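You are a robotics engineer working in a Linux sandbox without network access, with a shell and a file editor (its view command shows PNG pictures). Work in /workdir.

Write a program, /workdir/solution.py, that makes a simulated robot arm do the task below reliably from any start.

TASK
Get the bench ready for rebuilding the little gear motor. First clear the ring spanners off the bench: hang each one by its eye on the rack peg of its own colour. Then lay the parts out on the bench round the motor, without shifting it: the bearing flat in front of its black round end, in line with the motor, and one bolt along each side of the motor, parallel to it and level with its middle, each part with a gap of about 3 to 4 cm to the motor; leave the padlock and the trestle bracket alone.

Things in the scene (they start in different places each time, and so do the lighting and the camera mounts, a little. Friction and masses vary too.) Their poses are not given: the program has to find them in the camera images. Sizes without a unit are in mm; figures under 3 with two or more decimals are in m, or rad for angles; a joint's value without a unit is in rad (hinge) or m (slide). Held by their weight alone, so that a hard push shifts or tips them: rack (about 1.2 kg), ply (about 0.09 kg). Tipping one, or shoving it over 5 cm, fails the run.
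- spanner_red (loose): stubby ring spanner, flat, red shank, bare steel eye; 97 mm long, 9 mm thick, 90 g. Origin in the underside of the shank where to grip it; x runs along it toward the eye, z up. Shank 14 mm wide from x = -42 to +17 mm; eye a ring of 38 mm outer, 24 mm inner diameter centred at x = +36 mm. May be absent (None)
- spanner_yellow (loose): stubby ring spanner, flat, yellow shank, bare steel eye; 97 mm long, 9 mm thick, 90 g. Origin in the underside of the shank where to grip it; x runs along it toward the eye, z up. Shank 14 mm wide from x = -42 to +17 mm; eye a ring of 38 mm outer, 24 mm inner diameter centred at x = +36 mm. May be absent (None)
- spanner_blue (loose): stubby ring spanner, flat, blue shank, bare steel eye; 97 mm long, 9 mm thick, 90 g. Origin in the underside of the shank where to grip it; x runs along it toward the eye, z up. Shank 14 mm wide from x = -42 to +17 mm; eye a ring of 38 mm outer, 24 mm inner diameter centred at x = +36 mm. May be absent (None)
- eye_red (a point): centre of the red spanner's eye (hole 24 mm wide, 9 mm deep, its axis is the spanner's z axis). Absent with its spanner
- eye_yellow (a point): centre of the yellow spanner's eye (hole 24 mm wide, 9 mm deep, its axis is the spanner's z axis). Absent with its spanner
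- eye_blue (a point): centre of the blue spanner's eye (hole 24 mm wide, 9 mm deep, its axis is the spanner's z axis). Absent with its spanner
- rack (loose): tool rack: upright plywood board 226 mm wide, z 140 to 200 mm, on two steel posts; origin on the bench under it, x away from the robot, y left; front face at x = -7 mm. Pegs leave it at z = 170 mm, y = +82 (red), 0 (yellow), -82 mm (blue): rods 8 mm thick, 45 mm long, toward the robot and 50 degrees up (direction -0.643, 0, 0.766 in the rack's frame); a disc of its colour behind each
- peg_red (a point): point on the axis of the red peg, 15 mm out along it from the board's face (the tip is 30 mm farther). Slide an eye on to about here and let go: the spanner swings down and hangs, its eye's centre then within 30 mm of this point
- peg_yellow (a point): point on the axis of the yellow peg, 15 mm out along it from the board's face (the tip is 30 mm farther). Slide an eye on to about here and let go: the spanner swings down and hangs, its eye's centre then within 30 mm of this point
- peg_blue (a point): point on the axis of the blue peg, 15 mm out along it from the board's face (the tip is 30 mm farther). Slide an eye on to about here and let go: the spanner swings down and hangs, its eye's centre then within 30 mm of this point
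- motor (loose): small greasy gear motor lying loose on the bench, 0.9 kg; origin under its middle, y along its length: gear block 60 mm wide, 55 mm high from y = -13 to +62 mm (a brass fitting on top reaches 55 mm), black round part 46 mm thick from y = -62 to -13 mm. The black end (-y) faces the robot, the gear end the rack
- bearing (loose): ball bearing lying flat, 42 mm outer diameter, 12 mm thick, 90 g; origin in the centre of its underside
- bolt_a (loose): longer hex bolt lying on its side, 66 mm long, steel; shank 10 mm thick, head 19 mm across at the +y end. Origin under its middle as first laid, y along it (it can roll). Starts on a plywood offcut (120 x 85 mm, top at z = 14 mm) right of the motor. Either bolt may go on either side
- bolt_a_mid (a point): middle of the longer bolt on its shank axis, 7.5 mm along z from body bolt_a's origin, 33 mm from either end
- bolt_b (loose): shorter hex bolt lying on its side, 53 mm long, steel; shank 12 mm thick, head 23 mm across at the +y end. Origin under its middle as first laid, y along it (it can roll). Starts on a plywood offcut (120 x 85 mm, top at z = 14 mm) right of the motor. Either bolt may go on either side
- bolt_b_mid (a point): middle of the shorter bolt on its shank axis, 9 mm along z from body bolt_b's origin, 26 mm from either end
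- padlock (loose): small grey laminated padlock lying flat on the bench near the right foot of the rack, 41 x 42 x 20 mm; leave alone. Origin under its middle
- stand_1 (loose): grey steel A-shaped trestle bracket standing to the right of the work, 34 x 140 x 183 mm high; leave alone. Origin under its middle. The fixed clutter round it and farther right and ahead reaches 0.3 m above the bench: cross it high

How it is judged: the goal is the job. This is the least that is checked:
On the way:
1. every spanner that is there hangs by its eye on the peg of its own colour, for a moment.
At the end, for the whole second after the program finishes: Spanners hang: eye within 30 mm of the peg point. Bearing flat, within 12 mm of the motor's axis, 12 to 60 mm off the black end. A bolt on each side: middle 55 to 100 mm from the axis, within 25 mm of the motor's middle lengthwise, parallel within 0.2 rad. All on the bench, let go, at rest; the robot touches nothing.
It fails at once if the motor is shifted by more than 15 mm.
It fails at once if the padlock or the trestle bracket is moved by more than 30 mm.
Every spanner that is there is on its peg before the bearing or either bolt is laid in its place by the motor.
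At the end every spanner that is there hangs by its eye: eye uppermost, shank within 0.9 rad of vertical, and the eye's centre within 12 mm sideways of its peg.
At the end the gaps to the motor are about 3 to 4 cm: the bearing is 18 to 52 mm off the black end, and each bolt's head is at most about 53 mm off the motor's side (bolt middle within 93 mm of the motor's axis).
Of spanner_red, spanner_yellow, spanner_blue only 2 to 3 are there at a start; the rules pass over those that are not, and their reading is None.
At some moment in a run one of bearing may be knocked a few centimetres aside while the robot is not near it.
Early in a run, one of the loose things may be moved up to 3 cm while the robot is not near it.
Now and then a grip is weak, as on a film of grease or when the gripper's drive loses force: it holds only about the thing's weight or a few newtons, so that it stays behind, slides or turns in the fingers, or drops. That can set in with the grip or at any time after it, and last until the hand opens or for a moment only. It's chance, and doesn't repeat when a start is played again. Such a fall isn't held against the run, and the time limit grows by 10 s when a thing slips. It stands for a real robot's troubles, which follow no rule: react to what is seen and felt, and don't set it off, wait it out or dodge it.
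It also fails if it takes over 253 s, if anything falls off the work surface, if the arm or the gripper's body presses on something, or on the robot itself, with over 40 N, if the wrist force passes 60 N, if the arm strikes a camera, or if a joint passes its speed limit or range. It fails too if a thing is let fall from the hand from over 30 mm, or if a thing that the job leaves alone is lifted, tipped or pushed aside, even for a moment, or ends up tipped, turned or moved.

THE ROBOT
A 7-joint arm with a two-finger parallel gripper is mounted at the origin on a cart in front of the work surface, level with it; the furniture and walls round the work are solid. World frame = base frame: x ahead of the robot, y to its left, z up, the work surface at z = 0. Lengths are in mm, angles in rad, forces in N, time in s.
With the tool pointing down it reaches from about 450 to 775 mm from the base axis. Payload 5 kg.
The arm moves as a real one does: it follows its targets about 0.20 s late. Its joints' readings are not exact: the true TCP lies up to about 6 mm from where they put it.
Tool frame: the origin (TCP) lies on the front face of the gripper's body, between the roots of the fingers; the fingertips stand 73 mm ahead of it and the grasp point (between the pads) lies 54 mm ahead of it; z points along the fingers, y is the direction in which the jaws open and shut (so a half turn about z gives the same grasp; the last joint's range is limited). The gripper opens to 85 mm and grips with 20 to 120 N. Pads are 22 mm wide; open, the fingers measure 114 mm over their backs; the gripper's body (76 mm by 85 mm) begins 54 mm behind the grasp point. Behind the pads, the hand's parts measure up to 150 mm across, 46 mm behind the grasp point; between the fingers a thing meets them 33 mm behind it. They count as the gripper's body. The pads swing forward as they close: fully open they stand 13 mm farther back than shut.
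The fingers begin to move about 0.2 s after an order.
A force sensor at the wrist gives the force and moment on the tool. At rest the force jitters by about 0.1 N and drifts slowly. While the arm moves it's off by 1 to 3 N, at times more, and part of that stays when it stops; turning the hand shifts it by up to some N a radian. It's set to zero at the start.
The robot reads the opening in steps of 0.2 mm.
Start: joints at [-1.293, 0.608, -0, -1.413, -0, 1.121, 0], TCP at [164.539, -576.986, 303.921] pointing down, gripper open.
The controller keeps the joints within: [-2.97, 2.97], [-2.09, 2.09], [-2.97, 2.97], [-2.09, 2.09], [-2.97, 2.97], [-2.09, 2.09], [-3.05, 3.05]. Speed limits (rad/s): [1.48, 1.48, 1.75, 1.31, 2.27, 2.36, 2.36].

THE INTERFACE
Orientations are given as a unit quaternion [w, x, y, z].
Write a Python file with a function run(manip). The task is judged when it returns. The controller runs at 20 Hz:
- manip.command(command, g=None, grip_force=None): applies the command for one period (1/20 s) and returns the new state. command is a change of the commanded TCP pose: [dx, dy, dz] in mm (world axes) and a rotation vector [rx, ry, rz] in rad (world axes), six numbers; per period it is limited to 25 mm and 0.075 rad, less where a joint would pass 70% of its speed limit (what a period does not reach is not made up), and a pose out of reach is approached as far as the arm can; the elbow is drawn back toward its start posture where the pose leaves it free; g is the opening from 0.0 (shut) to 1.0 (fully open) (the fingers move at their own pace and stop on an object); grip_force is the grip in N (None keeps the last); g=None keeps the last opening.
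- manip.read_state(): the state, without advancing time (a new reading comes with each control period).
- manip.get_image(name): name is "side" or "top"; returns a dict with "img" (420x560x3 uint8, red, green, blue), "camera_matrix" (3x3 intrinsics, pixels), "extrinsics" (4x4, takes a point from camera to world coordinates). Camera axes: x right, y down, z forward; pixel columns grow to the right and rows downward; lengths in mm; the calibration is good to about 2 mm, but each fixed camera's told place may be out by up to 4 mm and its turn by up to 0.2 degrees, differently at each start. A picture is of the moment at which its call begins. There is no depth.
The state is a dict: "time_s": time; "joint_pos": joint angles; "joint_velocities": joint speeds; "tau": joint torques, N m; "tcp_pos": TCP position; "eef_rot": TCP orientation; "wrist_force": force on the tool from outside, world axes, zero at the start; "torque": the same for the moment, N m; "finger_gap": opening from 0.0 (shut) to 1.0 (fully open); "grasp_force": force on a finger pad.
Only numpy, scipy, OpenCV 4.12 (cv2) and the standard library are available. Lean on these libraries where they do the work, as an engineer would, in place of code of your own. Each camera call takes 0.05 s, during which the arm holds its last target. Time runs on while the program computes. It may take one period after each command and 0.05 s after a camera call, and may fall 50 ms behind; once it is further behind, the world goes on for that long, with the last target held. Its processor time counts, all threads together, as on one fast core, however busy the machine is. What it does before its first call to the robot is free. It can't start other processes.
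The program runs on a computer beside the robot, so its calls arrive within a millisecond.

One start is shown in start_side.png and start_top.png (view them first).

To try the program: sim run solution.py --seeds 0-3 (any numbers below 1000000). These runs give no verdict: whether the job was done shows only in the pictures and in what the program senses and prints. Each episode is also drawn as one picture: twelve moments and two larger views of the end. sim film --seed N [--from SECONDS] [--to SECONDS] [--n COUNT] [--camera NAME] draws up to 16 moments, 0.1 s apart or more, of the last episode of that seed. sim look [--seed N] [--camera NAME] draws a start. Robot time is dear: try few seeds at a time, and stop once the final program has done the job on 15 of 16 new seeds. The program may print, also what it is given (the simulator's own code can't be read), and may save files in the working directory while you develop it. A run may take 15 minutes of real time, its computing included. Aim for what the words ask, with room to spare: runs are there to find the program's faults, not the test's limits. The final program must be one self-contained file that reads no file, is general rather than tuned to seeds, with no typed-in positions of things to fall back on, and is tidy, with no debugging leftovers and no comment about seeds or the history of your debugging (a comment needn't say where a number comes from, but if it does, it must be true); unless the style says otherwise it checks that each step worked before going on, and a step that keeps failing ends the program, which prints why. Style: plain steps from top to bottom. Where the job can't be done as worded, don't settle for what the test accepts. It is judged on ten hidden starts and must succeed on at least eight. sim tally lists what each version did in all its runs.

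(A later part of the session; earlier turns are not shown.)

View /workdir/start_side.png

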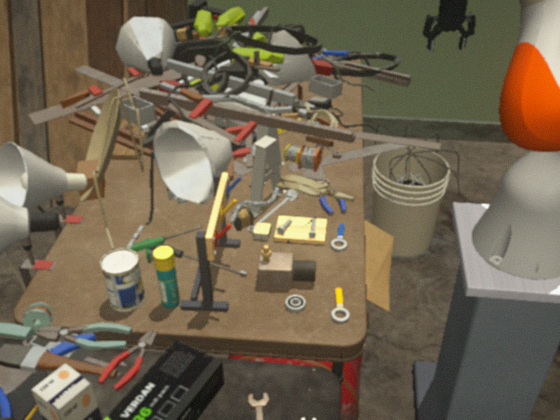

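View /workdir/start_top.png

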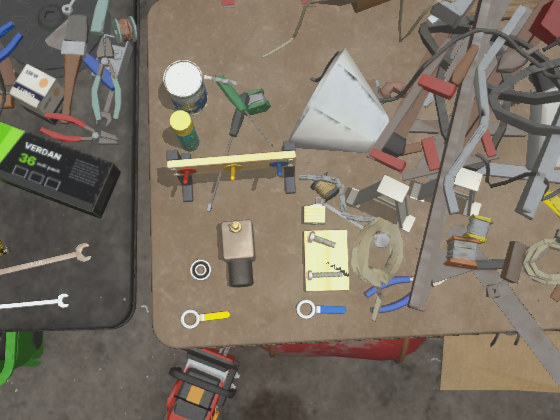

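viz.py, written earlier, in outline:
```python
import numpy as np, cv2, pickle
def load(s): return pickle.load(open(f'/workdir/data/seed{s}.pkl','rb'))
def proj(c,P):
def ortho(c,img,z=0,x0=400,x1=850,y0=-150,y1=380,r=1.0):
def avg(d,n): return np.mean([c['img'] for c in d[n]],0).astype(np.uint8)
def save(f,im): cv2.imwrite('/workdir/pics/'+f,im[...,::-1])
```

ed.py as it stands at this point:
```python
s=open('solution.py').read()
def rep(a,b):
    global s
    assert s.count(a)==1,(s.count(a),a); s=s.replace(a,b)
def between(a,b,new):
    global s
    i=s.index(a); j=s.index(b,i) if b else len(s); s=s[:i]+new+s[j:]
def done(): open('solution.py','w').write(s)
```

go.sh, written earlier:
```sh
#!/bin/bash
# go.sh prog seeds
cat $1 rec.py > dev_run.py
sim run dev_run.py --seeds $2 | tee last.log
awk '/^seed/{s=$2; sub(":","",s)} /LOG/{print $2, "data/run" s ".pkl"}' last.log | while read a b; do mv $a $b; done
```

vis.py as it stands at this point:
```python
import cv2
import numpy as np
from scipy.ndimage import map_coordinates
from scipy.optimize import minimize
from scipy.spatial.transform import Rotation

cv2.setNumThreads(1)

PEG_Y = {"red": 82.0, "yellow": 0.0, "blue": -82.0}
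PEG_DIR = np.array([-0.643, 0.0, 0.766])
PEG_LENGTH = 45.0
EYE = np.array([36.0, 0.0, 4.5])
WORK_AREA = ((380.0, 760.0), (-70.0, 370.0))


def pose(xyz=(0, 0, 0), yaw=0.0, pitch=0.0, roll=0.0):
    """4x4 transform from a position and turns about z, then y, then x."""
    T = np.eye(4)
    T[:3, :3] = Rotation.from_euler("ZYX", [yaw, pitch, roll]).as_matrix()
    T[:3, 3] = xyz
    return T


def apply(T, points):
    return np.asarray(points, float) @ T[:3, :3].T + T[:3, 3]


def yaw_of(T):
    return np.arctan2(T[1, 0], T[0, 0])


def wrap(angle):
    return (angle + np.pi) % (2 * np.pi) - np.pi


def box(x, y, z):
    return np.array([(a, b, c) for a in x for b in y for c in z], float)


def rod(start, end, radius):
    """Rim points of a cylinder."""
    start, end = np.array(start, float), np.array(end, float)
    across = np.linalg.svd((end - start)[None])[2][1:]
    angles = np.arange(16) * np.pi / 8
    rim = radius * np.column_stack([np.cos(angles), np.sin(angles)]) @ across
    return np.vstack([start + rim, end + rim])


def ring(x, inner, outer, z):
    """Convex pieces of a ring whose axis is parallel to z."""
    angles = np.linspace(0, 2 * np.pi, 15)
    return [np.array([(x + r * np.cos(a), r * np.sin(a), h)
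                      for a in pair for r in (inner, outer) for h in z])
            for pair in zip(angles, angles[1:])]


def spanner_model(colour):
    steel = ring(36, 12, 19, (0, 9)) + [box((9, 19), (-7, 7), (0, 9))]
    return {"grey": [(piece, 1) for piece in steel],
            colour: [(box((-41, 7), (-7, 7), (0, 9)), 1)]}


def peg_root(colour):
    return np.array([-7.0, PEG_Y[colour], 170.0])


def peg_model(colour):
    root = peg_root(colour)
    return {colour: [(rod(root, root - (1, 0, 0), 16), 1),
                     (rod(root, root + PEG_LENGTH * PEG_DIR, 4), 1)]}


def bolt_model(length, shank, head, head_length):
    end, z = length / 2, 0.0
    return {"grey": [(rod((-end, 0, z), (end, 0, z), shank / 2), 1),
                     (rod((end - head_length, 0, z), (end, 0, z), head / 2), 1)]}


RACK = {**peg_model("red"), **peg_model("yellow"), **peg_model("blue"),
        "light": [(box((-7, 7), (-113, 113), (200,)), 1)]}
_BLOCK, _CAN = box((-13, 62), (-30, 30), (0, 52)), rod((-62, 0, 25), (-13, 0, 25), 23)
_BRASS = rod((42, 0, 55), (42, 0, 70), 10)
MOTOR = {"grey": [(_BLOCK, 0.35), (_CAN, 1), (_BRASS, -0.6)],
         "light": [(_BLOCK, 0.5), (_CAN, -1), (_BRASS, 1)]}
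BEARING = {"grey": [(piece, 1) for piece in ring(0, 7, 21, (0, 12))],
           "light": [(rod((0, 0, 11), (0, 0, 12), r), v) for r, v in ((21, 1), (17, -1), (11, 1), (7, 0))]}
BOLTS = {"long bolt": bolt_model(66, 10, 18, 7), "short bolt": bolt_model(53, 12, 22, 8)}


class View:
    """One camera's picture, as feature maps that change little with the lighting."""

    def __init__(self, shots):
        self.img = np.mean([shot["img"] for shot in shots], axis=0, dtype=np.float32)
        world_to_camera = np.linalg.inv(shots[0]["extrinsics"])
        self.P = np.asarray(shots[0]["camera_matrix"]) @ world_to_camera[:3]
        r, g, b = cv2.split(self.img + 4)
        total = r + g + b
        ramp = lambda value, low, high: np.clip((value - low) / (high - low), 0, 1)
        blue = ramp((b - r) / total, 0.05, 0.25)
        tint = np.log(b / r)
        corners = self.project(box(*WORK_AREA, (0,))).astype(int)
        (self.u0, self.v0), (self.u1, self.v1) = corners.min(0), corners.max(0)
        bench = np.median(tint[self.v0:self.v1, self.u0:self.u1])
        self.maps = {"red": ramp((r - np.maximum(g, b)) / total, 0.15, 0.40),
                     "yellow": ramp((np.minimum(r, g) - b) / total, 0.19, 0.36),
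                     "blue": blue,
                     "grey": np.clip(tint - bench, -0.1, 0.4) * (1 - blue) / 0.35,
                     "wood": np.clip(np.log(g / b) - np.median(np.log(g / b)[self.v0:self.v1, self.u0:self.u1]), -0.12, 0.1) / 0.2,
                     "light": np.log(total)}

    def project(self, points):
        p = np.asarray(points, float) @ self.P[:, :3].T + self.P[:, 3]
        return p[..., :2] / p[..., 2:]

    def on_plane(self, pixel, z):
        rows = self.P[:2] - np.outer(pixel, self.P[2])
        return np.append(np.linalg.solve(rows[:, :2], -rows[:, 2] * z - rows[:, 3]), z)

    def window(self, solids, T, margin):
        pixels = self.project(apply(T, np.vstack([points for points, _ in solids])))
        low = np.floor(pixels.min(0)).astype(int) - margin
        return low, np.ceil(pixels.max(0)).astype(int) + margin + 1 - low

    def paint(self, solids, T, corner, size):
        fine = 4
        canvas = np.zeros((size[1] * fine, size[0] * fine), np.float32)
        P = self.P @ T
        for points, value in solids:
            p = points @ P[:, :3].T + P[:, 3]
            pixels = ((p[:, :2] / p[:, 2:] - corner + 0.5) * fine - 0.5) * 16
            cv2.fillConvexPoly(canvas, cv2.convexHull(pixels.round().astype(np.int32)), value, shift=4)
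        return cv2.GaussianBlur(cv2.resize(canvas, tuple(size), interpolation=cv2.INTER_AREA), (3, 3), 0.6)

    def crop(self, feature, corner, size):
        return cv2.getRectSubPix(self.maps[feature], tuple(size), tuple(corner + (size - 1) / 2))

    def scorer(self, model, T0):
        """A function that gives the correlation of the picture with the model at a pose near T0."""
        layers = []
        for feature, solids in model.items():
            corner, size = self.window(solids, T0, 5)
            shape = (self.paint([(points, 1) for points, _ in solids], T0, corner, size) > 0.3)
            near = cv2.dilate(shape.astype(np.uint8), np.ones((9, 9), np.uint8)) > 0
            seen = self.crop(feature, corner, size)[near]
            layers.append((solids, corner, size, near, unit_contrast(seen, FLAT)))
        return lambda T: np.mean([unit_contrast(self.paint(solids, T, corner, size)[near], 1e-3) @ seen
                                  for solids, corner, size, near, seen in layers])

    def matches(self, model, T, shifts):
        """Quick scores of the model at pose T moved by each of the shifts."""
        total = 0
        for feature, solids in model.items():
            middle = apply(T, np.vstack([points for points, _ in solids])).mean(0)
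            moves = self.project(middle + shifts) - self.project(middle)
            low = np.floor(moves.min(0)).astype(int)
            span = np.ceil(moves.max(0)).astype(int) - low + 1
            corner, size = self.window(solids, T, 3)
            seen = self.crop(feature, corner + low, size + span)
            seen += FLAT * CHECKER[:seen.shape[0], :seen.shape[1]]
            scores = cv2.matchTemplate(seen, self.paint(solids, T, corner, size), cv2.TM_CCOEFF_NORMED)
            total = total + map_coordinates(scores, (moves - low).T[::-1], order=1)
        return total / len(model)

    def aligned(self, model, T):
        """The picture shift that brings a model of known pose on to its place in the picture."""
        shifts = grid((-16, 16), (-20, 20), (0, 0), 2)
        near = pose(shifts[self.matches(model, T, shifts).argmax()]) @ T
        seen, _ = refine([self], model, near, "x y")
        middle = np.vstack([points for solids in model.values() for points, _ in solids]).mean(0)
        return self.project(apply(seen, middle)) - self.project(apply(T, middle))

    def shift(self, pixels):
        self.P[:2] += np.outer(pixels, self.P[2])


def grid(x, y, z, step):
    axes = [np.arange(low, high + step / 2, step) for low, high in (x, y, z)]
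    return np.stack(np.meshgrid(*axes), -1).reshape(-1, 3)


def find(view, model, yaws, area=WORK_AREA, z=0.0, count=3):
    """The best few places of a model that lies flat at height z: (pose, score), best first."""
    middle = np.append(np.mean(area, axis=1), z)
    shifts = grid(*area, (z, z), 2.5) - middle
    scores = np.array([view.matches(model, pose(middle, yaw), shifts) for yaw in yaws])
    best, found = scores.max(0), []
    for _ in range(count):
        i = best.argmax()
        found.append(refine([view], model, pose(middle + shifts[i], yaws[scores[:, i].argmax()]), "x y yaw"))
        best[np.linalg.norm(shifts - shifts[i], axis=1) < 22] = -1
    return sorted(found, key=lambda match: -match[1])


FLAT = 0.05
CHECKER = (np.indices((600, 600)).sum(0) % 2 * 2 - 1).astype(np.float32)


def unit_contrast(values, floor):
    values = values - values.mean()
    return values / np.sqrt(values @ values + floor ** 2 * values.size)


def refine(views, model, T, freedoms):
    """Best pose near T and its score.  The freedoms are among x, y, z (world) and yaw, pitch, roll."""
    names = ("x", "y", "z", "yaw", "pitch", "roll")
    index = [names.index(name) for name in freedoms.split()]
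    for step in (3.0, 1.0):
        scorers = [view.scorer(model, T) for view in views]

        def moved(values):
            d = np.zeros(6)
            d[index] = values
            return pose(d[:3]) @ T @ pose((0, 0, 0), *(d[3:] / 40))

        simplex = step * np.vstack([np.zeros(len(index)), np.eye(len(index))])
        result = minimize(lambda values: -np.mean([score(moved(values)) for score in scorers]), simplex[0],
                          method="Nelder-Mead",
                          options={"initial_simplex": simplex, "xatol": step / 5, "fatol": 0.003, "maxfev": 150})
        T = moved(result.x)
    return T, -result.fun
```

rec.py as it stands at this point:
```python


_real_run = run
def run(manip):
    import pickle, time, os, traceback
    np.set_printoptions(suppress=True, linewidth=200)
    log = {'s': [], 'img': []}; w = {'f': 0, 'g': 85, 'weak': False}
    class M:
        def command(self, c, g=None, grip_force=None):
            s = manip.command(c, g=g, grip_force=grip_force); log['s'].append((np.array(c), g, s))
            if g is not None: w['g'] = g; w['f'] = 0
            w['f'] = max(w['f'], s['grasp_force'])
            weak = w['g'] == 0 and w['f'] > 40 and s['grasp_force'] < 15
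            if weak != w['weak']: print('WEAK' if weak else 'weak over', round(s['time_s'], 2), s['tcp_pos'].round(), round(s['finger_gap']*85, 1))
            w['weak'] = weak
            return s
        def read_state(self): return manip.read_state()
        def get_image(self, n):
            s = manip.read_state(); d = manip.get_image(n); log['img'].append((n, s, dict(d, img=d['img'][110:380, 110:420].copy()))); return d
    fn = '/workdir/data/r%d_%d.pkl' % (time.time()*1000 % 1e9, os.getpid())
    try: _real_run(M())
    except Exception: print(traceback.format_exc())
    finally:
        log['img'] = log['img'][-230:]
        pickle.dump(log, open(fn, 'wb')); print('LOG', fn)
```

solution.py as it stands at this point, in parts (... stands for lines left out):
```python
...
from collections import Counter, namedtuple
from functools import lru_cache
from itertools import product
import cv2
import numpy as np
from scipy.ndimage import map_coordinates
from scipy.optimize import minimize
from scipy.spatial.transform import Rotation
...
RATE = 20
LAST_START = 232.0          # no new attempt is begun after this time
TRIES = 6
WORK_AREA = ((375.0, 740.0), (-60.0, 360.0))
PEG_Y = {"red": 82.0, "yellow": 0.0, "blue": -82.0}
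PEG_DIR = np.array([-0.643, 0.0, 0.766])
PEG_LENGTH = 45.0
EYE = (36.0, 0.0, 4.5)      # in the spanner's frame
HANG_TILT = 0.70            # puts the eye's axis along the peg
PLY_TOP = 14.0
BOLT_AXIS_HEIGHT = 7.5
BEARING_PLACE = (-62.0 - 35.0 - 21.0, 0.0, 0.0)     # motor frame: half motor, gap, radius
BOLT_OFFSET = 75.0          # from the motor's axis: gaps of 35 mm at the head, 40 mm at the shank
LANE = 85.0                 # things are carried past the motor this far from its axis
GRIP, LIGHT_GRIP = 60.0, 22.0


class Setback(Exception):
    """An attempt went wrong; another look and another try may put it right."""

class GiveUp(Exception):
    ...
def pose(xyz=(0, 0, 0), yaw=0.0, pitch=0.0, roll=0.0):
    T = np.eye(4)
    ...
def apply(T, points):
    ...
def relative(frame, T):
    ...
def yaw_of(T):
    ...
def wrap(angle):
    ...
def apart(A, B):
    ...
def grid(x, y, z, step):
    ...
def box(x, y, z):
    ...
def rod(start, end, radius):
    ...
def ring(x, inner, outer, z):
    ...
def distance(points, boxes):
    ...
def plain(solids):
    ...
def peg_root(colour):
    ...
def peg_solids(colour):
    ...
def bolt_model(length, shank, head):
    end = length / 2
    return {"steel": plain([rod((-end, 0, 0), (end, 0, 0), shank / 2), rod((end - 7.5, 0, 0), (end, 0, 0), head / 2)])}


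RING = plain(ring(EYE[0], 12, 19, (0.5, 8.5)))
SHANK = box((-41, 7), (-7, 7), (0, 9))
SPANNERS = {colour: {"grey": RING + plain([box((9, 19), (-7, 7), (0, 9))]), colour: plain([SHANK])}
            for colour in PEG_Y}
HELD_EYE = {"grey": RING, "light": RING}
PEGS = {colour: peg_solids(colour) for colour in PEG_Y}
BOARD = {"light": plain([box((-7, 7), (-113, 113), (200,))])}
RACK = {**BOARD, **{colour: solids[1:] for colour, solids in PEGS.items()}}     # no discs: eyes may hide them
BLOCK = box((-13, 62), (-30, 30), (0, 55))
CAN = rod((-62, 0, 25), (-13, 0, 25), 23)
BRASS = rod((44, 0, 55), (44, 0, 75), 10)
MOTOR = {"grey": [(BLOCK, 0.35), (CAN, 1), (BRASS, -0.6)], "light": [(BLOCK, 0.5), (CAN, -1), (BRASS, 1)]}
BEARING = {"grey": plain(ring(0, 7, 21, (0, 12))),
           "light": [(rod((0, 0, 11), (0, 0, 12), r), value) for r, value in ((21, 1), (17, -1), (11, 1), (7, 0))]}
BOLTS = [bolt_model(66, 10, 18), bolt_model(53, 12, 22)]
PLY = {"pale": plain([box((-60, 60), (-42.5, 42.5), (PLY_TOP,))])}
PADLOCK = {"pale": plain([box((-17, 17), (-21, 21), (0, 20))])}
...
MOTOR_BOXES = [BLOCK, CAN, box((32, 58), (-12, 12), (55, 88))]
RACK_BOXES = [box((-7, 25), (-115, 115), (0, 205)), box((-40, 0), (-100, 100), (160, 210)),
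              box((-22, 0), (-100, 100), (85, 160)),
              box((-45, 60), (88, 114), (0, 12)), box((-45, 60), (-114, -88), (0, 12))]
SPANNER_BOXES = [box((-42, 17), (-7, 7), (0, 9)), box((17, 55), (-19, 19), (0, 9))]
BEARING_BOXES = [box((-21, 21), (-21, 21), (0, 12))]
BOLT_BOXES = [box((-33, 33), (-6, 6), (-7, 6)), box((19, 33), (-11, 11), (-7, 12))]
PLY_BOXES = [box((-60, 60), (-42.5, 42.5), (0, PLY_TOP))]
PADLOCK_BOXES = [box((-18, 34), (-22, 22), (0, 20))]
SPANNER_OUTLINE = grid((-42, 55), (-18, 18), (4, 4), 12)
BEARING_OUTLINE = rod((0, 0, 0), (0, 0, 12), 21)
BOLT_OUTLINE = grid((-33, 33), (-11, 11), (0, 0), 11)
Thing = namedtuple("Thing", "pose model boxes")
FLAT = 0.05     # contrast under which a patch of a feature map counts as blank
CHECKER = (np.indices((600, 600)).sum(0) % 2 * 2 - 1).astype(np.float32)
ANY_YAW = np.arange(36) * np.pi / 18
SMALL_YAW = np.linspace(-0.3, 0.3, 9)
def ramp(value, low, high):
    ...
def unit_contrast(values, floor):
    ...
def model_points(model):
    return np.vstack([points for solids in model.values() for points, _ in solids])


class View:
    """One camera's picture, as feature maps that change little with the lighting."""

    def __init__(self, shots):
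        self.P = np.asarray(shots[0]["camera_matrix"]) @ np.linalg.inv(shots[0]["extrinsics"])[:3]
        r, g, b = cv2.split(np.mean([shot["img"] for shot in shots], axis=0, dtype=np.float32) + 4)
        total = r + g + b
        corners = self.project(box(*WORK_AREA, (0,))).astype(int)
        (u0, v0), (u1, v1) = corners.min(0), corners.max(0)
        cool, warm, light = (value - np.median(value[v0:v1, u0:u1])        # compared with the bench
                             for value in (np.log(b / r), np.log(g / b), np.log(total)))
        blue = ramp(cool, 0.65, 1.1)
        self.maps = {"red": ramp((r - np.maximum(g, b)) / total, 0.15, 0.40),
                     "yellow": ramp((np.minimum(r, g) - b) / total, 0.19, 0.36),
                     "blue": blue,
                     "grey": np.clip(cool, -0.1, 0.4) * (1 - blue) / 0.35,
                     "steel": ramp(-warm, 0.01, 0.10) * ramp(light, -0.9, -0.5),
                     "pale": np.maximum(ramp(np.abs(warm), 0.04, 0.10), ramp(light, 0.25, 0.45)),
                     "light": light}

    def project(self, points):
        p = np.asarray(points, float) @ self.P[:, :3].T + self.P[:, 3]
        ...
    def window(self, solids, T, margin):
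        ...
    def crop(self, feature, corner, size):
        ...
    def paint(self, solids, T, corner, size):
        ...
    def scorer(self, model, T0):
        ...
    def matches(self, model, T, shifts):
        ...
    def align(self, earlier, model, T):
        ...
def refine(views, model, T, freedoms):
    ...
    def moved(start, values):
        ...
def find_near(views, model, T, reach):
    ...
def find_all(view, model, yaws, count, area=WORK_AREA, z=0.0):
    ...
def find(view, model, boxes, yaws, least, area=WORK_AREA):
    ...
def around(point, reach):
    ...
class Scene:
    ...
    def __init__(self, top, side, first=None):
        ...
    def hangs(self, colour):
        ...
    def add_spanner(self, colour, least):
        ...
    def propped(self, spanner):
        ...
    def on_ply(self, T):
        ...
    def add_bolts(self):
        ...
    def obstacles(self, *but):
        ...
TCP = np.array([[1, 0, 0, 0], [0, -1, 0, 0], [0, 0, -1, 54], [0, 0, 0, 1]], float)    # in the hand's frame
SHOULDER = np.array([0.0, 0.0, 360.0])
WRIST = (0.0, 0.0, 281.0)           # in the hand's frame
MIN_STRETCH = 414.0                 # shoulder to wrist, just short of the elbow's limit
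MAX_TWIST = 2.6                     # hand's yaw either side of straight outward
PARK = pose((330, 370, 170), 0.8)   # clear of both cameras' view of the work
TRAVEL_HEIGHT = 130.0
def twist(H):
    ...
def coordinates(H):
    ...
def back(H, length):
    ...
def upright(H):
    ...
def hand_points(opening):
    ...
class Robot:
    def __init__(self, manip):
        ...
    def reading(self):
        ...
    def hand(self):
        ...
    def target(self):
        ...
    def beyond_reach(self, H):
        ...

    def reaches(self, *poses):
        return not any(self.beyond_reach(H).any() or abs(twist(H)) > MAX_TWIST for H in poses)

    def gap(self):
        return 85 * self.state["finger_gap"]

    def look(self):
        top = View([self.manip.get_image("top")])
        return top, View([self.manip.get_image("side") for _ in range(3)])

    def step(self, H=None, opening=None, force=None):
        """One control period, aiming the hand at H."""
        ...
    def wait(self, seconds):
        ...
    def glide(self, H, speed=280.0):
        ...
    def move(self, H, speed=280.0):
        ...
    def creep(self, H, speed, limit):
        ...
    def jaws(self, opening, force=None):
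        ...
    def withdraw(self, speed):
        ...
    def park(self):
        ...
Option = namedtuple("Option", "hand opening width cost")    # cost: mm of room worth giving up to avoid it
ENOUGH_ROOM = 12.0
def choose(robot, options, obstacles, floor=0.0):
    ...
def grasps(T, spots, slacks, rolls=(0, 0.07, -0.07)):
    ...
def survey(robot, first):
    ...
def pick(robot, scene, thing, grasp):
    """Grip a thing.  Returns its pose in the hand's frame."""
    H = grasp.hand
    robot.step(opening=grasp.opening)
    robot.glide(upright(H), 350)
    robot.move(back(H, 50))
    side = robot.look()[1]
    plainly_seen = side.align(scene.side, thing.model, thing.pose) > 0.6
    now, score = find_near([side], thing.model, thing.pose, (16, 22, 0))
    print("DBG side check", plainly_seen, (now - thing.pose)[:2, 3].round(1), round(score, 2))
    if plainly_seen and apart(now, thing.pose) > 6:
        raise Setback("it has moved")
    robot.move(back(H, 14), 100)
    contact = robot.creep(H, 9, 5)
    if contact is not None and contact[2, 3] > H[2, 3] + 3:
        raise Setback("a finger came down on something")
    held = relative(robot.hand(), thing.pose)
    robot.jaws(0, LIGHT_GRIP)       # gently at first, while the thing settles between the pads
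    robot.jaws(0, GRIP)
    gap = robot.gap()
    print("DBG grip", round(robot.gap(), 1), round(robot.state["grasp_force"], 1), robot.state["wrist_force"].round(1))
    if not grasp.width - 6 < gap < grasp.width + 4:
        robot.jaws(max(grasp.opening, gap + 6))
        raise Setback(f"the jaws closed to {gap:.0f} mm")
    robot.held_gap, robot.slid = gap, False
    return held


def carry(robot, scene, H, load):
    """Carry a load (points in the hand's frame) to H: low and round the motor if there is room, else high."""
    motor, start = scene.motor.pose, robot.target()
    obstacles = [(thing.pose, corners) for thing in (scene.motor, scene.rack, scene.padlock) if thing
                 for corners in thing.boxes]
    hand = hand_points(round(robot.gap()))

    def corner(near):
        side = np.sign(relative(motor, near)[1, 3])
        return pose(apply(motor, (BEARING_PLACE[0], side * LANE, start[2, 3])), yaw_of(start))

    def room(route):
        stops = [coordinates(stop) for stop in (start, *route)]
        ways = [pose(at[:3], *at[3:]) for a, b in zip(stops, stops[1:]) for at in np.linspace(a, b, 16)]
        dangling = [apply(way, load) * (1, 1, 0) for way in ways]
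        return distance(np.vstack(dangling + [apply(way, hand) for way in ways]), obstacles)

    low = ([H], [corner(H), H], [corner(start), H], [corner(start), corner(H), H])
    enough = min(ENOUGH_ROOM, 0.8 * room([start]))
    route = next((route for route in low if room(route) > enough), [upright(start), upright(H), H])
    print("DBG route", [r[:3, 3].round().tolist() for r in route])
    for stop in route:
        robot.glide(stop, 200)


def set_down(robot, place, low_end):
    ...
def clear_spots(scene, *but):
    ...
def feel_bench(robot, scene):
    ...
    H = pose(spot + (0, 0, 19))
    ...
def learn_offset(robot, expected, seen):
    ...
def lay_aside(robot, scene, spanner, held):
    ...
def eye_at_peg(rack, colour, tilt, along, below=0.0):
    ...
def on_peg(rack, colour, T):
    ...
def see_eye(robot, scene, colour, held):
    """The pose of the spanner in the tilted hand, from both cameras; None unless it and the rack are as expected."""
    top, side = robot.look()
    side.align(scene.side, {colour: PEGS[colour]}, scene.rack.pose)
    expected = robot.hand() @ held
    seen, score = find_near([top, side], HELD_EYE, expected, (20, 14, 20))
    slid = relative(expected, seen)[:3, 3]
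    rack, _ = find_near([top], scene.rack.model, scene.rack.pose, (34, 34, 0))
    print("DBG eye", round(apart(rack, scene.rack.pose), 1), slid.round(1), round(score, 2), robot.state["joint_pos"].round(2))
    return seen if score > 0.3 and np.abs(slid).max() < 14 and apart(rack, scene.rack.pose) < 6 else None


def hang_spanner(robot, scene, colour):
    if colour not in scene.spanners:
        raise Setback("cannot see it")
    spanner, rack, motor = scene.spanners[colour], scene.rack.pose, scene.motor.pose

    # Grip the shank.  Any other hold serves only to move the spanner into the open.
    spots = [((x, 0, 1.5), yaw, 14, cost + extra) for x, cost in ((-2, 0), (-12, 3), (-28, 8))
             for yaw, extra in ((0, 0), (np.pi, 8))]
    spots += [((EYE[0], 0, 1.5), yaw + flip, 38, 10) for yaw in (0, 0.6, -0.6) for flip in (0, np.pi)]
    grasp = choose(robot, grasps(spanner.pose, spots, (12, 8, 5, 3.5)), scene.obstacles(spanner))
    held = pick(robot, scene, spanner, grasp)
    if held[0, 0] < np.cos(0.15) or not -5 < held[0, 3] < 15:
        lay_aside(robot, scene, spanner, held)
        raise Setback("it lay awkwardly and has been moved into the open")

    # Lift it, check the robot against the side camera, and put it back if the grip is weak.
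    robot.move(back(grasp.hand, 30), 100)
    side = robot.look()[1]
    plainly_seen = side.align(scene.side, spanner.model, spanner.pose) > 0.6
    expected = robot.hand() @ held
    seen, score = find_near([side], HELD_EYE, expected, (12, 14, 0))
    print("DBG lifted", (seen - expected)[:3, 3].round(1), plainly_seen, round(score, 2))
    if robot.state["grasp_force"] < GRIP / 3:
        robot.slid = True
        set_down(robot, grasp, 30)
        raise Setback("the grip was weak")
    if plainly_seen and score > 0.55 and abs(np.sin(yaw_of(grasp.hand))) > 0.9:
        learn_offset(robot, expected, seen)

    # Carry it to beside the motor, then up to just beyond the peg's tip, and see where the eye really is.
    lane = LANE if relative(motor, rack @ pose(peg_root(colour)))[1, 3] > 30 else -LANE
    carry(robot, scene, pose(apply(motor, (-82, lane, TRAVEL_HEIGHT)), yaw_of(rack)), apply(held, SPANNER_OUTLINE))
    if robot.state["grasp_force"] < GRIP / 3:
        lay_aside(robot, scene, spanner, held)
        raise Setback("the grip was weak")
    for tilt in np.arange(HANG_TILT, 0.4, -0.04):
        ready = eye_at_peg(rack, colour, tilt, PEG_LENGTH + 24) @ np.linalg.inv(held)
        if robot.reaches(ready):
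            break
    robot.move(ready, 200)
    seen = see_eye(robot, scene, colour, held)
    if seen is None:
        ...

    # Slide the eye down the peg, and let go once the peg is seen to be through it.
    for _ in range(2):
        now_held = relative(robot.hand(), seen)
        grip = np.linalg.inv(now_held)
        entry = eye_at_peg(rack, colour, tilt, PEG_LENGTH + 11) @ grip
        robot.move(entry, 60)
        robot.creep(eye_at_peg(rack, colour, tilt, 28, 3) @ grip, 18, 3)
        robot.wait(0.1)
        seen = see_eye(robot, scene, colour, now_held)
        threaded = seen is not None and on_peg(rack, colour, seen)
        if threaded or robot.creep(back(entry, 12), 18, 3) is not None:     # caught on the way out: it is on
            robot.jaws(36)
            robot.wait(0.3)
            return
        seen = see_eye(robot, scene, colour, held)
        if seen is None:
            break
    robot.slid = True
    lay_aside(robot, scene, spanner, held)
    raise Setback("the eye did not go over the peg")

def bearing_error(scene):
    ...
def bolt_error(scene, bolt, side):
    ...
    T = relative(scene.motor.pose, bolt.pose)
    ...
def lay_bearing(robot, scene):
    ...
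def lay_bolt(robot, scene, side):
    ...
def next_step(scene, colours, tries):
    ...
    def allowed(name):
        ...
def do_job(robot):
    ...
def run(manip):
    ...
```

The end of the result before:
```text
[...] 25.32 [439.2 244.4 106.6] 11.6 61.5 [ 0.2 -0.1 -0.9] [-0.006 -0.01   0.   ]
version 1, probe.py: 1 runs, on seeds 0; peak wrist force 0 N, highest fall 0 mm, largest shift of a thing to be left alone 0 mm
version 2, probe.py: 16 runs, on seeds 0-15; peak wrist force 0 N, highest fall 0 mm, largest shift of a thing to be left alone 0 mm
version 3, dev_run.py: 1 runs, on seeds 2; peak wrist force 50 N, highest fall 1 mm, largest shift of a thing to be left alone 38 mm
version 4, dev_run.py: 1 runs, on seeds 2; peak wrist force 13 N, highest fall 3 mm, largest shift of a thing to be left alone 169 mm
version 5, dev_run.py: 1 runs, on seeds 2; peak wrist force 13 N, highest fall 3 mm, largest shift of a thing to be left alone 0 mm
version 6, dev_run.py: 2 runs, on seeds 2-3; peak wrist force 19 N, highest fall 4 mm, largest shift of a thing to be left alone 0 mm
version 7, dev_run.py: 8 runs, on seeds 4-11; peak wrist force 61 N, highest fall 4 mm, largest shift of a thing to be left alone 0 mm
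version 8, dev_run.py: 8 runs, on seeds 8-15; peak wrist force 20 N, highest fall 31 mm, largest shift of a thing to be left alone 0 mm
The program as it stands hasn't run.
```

```bash
cd /workdir; sed -e 's/tilt, 28, 3)/tilt, 34, 0)/' -e 's/^        print(f"{robot.state\[.time_s.\]:5.1f} s  {name}: {outcome}")/&; robot.wait(2); return/' solution.py > e2.py; diff e2.py solution.py; ./go.sh e2.py 11-11 | grep -E "on peg|s  |WEAK"; sim tally | tail -2
```

```text
798c798
<         robot.creep(eye_at_peg(rack, colour, tilt, 34, 0) @ grip, 18, 3)
---
>         robot.creep(eye_at_peg(rack, colour, tilt, 28, 3) @ grip, 18, 3)
916c916
<         print(f"{robot.state['time_s']:5.1f} s  {name}: {outcome}"); robot.wait(2); return
---
>         print(f"{robot.state['time_s']:5.1f} s  {name}: {outcome}")
     32.0 s  blue spanner: it lay awkwardly and has been moved into the open
version 9, dev_run.py: 1 runs, on seeds 11; peak wrist force 14 N, highest fall 0 mm, largest shift of a thing to be left alone 0 mm
The program as it stands hasn't run.
```

```bash
cd /workdir; sed -e 's/tilt, 28, 3)/tilt, 34, 0)/' -e 's/^        print(f"{robot.state\[.time_s.\]:5.1f} s  {name}: {outcome}")/&; robot.wait(2); return/' solution.py > e2.py; ./go.sh e2.py 8-9 | grep -E "on peg|s  |WEAK"; sim tally | tail -2; wc -l solution.py
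```

```text
    DBG on peg 34.3 [-0.9 -0.3 -0.7]
     33.7 s  red spanner: let go in its place
    DBG on peg 33.5 [-0.7  0.5 -0.6]
     35.6 s  blue spanner: let go in its place
version 9, dev_run.py: 3 runs, on seeds 8-9,11; peak wrist force 14 N, highest fall 5 mm, largest shift of a thing to be left alone 0 mm
The program as it stands hasn't run.
925 solution.py
```

```bash
cd /workdir; cat > t7.py <<'E'
from viz import *
from solution import *
import sys
np.set_printoptions(suppress=True,linewidth=200)
D={}
for s in range(4,16):
    if s in(8,9,11): continue
    ls,L=looks(s)
    try: first=Scene(View(ls[0]['top']),View(ls[0]['side']))
    except Exception as e: continue
    prev={}
    for l in ls:
        st=l['st']
        if abs(st['tcp_pos'][1]-370)<10: park=l
        H=np.eye(4);H[:3,:3]=Rotation.from_quat(np.roll(st['eef_rot'],-1)).as_matrix()@np.diag([1,-1,-1]);H[:3,3]=st['tcp_pos']-[0,0,2.6]; H=H@pose((2,0,-54-20.5))
        if H[2,0]<.5: continue
        vs=[View(l['top']),View(l['side'])]; vs[1].P=first.side.P
        for v,n in zip(vs,('top','side')):
            a=avg(l,n).astype(np.float32);b=avg(park,n).astype(np.float32)
            v.maps['new']=ramp(np.abs(a-b).max(2),8,40)
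            v.maps['up']=np.clip((a-b)[...,2]/60,-1,1)
        o=[]
        for nm,m in (('base',HELD_EYE),('new',{**HELD_EYE,'new':RING}),('up',{**HELD_EYE,'up':RING}),('both',{**HELD_EYE,'up':RING,'new':RING})):
            T,sc=find_near(vs,m,H,(14,10,14)); e=relative(H,T)[:3,3]; o.append(f"{nm} {e.round(1)} {sc:.2f}")
            if nm in prev: D.setdefault(nm,[]).append(e-prev.pop(nm))
            else: prev[nm]=e
        print(s,round(st['tcp_pos'][1]),*o)
for k,v in D.items(): print(k,np.mean(v,0).round(2),np.std(v,0).round(2),np.abs(v).max(0).round(1))
E
python3 t7.py | tail -24
```

```bash
cd /workdir; grep -nE "^(def|class) |^    def " solution.py | awk -F'[ (]+' '{print $1,$2,$3}' | tr '\n' ';'
```

```text
10 85 base [-1.4  1.3  0.4] 0.60 new [-1.8  1.8  0. ] 0.67 up [-1.7  1.4  0.6] 0.65 both [-1.7  1.7  0.6] 0.69
10 86 base [-1.7  1.9  0.4] 0.48 new [-2.2  2.1 -0.1] 0.57 up [-2.1  2.  -0.1] 0.58 both [-2.1  2.1  0. ] 0.62
12 278 base [-4.4  3.2 -1.8] 0.63 new [-4.6  3.2 -2. ] 0.68 up [-4.1  3.2 -1.8] 0.69 both [-4.3  3.2 -1.8] 0.72
12 274 base [-4.9  3.3 -2.1] 0.59 new [-5.   3.5 -1.7] 0.65 up [-4.8  3.3 -1.9] 0.66 both [-4.8  3.5 -1.9] 0.69
12 193 base [0.4 3.1 1.6] 0.67 new [0.2 3.2 1.3] 0.71 up [0.7 3.  1.9] 0.72 both [0.5 3.  1.6] 0.74
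12 192 base [-0.4  3.1  1.1] 0.61 new [-0.8  3.2  0.3] 0.66 up [-0.4  3.1  0.7] 0.66 both [-0.6  3.3  0.5] 0.69
13 107 base [-0.4  1.  -0.3] 0.64 new [0.1 1.3 0.2] 0.68 up [-0.1  1.   0.1] 0.69 both [-0.2  1.1  0.2] 0.71
13 104 base [-0.4  1.2 -0.8] 0.51 new [-0.9  1.1 -1. ] 0.60 up [-0.4  1.2 -0.7] 0.61 both [-0.4  1.3 -0.8] 0.65
13 187 base [ 1.1  2.1 -4.3] 0.63 new [ 0.7  1.9 -4.3] 0.67 up [ 1.1  1.7 -4.1] 0.69 both [ 1.1  2.1 -3.8] 0.71
13 185 base [ 0.4  1.9 -4.2] 0.59 new [ 0.3  2.  -4.5] 0.64 up [ 0.7  2.  -4.7] 0.65 both [ 0.5  2.  -4.7] 0.67
14 246 base [-6.1  6.3  2.3] 0.55 new [-6.6  6.8  1.8] 0.60 up [-6.6  6.4  1.9] 0.62 both [-6.9  6.5  1.8] 0.64
14 243 base [-7.3  6.7  1.6] 0.50 new [-7.3  6.7  1.8] 0.59 up [-7.1  6.5  1.9] 0.60 both [-7.2  6.6  1.9] 0.64
14 77 base [-1.3  5.7  0.7] 0.57 new [-1.4  6.2  0.7] 0.64 up [-1.5  5.8  1.1] 0.63 both [-1.6  6.1  0.8] 0.66
14 79 base [-1.2  6.   1. ] 0.49 new [-1.6  6.1  0.5] 0.58 up [-1.1  6.2  1.1] 0.58 both [-1.6  6.4  0.6] 0.63
14 159 base [-1.6  6.3  1.2] 0.68 new [-1.8  6.3  1.4] 0.68 up [-1.5  6.1  1.2] 0.72 both [-1.6  6.1  1.3] 0.72
14 161 base [-1.9  6.1  1.8] 0.59 new [-2.1  6.4  1.5] 0.62 up [-1.8  6.3  1.8] 0.64 both [-2.   6.5  1.6] 0.65
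15 187 base [-5.   3.6  1.4] 0.66 new [-5.1  3.6  1.3] 0.71 up [-4.7  3.5  1.1] 0.72 both [-4.9  3.5  1.3] 0.73
15 184 base [-5.5  3.9  0.7] 0.56 new [-6.1  3.8  0.2] 0.63 up [-5.4  3.6  0.9] 0.61 both [-5.7  3.7  0.5] 0.64
15 101 base [-1.4  2.6  0.7] 0.57 new [-1.9  2.8  0.2] 0.66 up [-1.5  2.8  0.8] 0.65 both [-1.6  2.9  0.4] 0.69
15 102 base [-2.2  3.3 -0. ] 0.54 new [-2.4  3.1 -0.6] 0.63 up [-2.1  3.2  0. ] 0.62 both [-2.1  3.4  0. ] 0.67
base [-0.52  0.13 -0.18] [0.38 0.28 0.74] [1.2 0.7 1.9]
new [-0.59  0.09 -0.38] [0.24 0.21 0.44] [1.  0.4 1.2]
up [-0.57  0.13 -0.43] [0.36 0.2  0.57] [1.2 0.6 1.5]
both [-0.41  0.15 -0.38] [0.3  0.25 0.5 ] [1.1 0.6 1.2]
```

```text
36:class Setback Exception):;40:class GiveUp Exception):;46:def pose xyz=;53:def apply T,;57:def relative frame,;61:def yaw_of T):;65:def wrap angle):;69:def apart A,;73:def grid x,;78:def box x,;82:def rod start,;91:def ring x,;98:def distance points,;112:def plain solids):;116:def peg_root colour):;120:def peg_solids colour):;125:def bolt_model length,;174:def ramp value,;178:def unit_contrast values,;183:def model_points model):;187:class View: ;190: def __init__;207: def project;211: def window;216: def crop;219: def paint;229: def scorer;240: def matches;255: def align;264:def refine views,;268: def moved;283:def find_near views,;290:def find_all view,;303:def find view,;308:def around point,;312:class Scene: ;318: def __init__;341: def hangs;352: def add_spanner;360: def propped;376: def on_ply;379: def add_bolts;393: def obstacles;410:def twist H):;414:def coordinates H):;420:def back H,;424:def upright H):;431:def hand_points opening):;444:class Robot: ;445: def __init__;453: def reading;458: def hand;461: def target;464: def beyond_reach;469: def reaches;472: def gap;475: def look;479: def step;492: def wait;496: def glide;506: def move;523: def creep;539: def jaws;550: def withdraw;556: def park;568:def choose robot,;590:def grasps T,;606:def survey robot,;611:def pick robot,;639:def carry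 robot,;646: def corner;650: def room;664:def set_down robot,;676:def clear_spots scene,;683:def feel_bench robot,;697:def learn_offset robot,;705:def lay_aside robot,;720:def eye_at_peg rack,;725:def on_peg rack,;733:def see_eye robot,;745:def hang_spanner robot,;814:def bearing_error scene):;822:def bolt_error scene,;828:def lay_bearing robot,;845:def lay_bolt robot,;870:def next_step scene,;876: def allowed;889:def do_job robot):;919:def run manip):;
```

```bash
cd /workdir; python3 - <<'E'
from ed import *
import ed
rep('''HELD_EYE = {"grey": RING, "light": RING}''','''HELD_EYE = {"grey": RING, "light": RING, "new": RING}''')
rep('''    def __init__(self, shots):
''','''    def __init__(self, shots, earlier=None):
''')
rep('''        r, g, b = cv2.split(np.mean([shot["img"] for shot in shots], axis=0, dtype=np.float32) + 4)
''','''        self.img = np.mean([shot["img"] for shot in shots], axis=0, dtype=np.float32)
        r, g, b = cv2.split(self.img + 4)
''')
rep('''                     "light": light}
''','''                     "light": light}
        if earlier:
            self.maps["new"] = ramp(np.abs(self.img - earlier.img).max(2), 8, 40)
''')
between('    def look(self)','    def step','''    def look(self, scene=None):
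        """Views from the top and the noisier side camera; they also map what is new since the scene, if given."""
        top, side = [self.manip.get_image("top")], [self.manip.get_image("side") for _ in range(3)]
        return View(top, scene and scene.top), View(side, scene and scene.side)

''')
rep('''    top, side = robot.look()
    side.align''','''    top, side = robot.look(scene)
    side.align''')
rep('''    side = robot.look()[1]
    plainly_seen = side.align(scene.side, spanner''','''    _, side = robot.look(scene)
    plainly_seen = side.align(scene.side, spanner''')
rep('side = robot.look()[1]','_, side = robot.look()')
rep('score > 0.3 and','score > 0.38 and')
rep('((-2, 0), (-12, 3), (-28, 8))','((-4, 0), (-13, 3), (-28, 8))')
rep('-5 < held[0, 3] < 15','-5 < held[0, 3] < 17')
rep('''LANE = 85.0                 # things are carried past the motor this far from its axis''','''LANE, FRONT = 92.0, -110.0  # motor frame: things are carried along these lines beside and in front of it''')
between('    def corner(near)','    def room','''    def corner(near, yaw):
        side = np.sign(relative(motor, near)[1, 3])
        return pose(apply(motor, (FRONT, side * LANE, start[2, 3])), yaw)

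''')
rep('''    low = ([H], [corner(H), H], [corner(start), H], [corner(start), corner(H), H])
''','''    near, far, turned = corner(start, yaw_of(start)), corner(H, yaw_of(start)), corner(H, yaw_of(H))
    low = ([H], [turned, H], [far, H], [far, turned, H], [near, far, H], [near, far, turned, H])
''')
rep('''    carry(robot, scene, pose(apply(motor, (-82, lane, TRAVEL_HEIGHT)), yaw_of(rack)), apply(held, SPANNER_OUTLINE))
''','''    beside = pose(apply(motor, (-35, lane, 55)), yaw_of(rack))
    carry(robot, scene, beside, apply(held, SPANNER_OUTLINE))
''')
rep('''    for tilt in np.arange''','''    robot.glide(pose((0, 0, 55)) @ beside, 200)
    for tilt in np.arange''')
rep('''        if threaded or robot.creep(back(entry, 12), 18, 3) is not None:     # caught on the way out: it is on
            robot.jaws(36)
            robot.wait(0.3)
            return
''','''        if threaded:        # lower it until the eye all but rests on the peg
            robot.creep(eye_at_peg(rack, colour, tilt, 25, 6) @ relative(seen, robot.hand()), 10, 2.5)
        if threaded or robot.creep(back(entry, 12), 18, 3) is not None:     # caught on the way out: it is on
            robot.jaws(36)
            robot.wait(0.3)
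            return
''')
rep('''    if not grasp.width - 6 < gap < grasp.width + 4:
        robot.jaws(max(grasp.opening, gap + 6))
        raise Setback(f"the jaws closed to {gap:.0f} mm")
''','''    if not grasp.width - 6 < gap < grasp.width + 4 or robot.grip_is_weak():
        report = f"the jaws closed to {gap:.0f} mm with {robot.state['grasp_force']:.0f} N"
        robot.jaws(max(grasp.opening, gap + 6))
        raise Setback(report)
''')
ed.s=ed.s.replace('robot.state["grasp_force"] < GRIP / 3','robot.grip_is_weak()')
rep('''    def look(self''','''    def grip_is_weak(self):
        return self.state["grasp_force"] < GRIP / 5

    def look(self''')
done()
s=open('rec.py').read()
s=s.replace("            s = manip.command(c, g=g, grip_force=grip_force);","""            st = manip.read_state()
            if INJECT and w.get('n', 0) == 0 and st['grasp_force'] > 40 and eval(INJECT[0][0], dict(x=st['tcp_pos'][0], y=st['tcp_pos'][1], z=st['tcp_pos'][2], gap=st['finger_gap']*85, t=st['time_s'], q=st['joint_pos'])):
                print('INJECT', round(st['time_s'], 1), st['tcp_pos'].round(), INJECT[0]); w['n'] = INJECT.pop(0)[1]; g = st['finger_gap'] + 3/85
            elif w.get('n', 0) > 0:
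                w['n'] -= 1
                if w['n'] == 0: g = 0
            s = manip.command(c, g=g, grip_force=grip_force);""")
open('rec.py','w').write(s)
E
cat > one.sh <<'E'
#!/bin/bash
# one.sh seed [inject]
f=dev_$1.py; { cat solution.py; echo "INJECT = [$2]  # $1"; cat rec.py; } > $f
sim run $f --seeds $1-$1 > log$1.txt
mv $(awk '/LOG \//{print $2}' log$1.txt) data/run$1.pkl
E
cat > show.sh <<'E'
for s in "$@"; do grep -vE "DBG (hang|side|offset|route|on peg|choose|bearing|bolts|lifted|grip|eye|touch)|LOG|printed|^1 run|short \[.*11\.[0-9]\]" log$s.txt | sed 's/peaks (forces.*limit)//'; sim tally | grep "dev_$s.py" | tail -1; done
E
chmod +x one.sh
./one.sh 20 "('z>245 and x>540 and gap<20',4),('z>235 and x>530 and gap<20 and t>75',4)" &
./one.sh 21 "('z>245 and x>540 and 150<y<210 and gap<20',4),('gap<12 and t>100 and 170<y<200 and z<150',4)" &
./one.sh 22 "('z>200 and x>510 and gap<20',4),('gap>30 and z>95',4),('gap<10 and x>500 and y>230',4)" &
./one.sh 23 "('z>245 and x>540 and y<120 and gap<20',4),('gap<10 and y>70',4)" &
wait; bash show.sh 20 21 22 23
```

```text
seed 20: ran (53.38 s, 18.13 s of it while the program computed)
  : {'wrist_N': 13.06, 'joint_speed': 0.49}
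    INJECT 31.3 [545.  84. 246.] ('z>245 and x>540 and gap<20', 4)
     32.2 s  blue spanner: it slipped out of the fingers
    DBG propped [568.13  69.46  -1.32   2.97   0.    -0.01] 0.8741742372512817
     35.9 s  blue spanner: there is no room for the hand
    DBG propped [568.02  69.36  -1.35   2.97  -0.    -0.  ] 0.8758403062820435
     38.6 s  blue spanner: there is no room for the hand
    DBG propped [568.    69.51  -1.32   2.97  -0.    -0.01] 0.8752009570598602
     41.3 s  blue spanner: there is no room for the hand
    DBG propped [568.    69.44  -1.32   2.97  -0.    -0.01] 0.8754650354385376
     44.2 s  blue spanner: there is no room for the hand
    DBG propped [567.97  69.34  -1.24   2.98   0.    -0.01] 0.8738506436347961
     47.1 s  blue spanner: there is no room for the hand
    DBG propped [567.99  69.36  -1.39   2.97  -0.    -0.01] 0.8746320009231567
    Stopped: blue spanner is not in place after 6 tries and 50 s
seed 20 drawn, picture: /workdir/pics/film_43_20.png
version 10, dev_20.py: 1 runs, on seeds 20; peak wrist force 13 N, highest fall 100 mm, largest shift of a thing to be left alone 0 mm
seed 21: ran (102.54 s, 15.24 s of it while the program computed)
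  : {'wrist_N': 14.66, 'joint_speed': 0.66}
     36.8 s  blue spanner: let go in its place
     59.8 s  red spanner: let go in its place
    WEAK 70.93 [429.   3.  77.] 13.8
    weak over 71.28 [429.   3.  77.] 13.8
     71.8 s  yellow spanner: the jaws closed to 14 mm with 3 N
    INJECT 88.6 [548. 176. 246.] ('z>245 and x>540 and 150<y<210 and gap<20', 4)
     89.5 s  yellow spanner: it slipped out of the fingers
     93.1 s  yellow spanner: cannot see it
     94.7 s  yellow spanner: cannot see it
     96.4 s  yellow spanner: cannot see it
     98.1 s  yellow spanner: cannot see it
    Stopped: yellow spanner is not in place after 6 tries and 100 s
seed 21 drawn, picture: /workdir/pics/film_44_21.png
version 11, dev_21.py: 1 runs, on seeds 21; peak wrist force 15 N, highest fall 101 mm, largest shift of a thing to be left alone 0 mm
seed 22: ran (189.96 s, 13.76 s of it while the program computed)
  : {'wrist_N': 16.96, 'joint_speed': 0.62}
    INJECT 30.4 [537.  90. 201.] ('z>200 and x>510 and gap<20', 4)
     30.9 s  blue spanner: it slipped out of the fingers
    DBG propped [593.    78.69  -0.11   0.4    0.     0.02] 0.8691440522670746
     49.5 s  blue spanner: it lay awkwardly and has been moved into the open
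     60.6 s  blue spanner: the jaws closed to 14 mm with 5 N
     82.9 s  blue spanner: let go in its place
    WEAK 97.54 [435. 274. 107.] 13.6
    weak over 97.59 [436. 274. 107.] 11.4
    106.2 s  red spanner: let go in its place
    INJECT 119.4 [519. 263.  96.] ('gap>30 and z>95', 4)
    120.1 s  bearing: it slipped out of the fingers
    139.8 s  bearing: let go in its place
    157.2 s  right bolt: let go in its place
    INJECT 171.5 [503. 277. 120.] ('gap<10 and x>500 and y>230', 4)
    172.0 s  left bolt: it slipped out of the fingers
    185.0 s  left bolt: let go in its place
    Done: the spanners hang and the parts are laid out.
seed 22 drawn, picture: /workdir/pics/film_42_22.png
version 12, dev_22.py: 1 runs, on seeds 22; peak wrist force 17 N, highest fall 95 mm, largest shift of a thing to be left alone 0 mm
seed 23: ran (195.57 s, 16.73 s of it while the program computed)
  : {'wrist_N': 19.57, 'joint_speed': 0.64}
    INJECT 33.5 [547.  99. 247.] ('z>245 and x>540 and y<120 and gap<20', 4)
     34.2 s  blue spanner: it slipped out of the fingers
    DBG contact [-0.9 -0.1  4.8] short [-0.  -0.   0.5]
     54.2 s  blue spanner: it lay awkwardly and has been moved into the open
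     80.8 s  blue spanner: let go in its place
    103.6 s  yellow spanner: let go in its place
    127.9 s  red spanner: let go in its place
    144.8 s  bearing: let go in its place
    INJECT 157.4 [559.  70. 120.] ('gap<10 and y>70', 4)
    157.9 s  right bolt: it slipped out of the fingers
    172.3 s  right bolt: let go in its place
    190.2 s  left bolt: let go in its place
    Done: the spanners hang and the parts are laid out.
seed 23 drawn, picture: /workdir/pics/film_45_23.png
version 13, dev_23.py: 1 runs, on seeds 23; peak wrist force 20 N, highest fall 98 mm, largest shift of a thing to be left alone 0 mm
```

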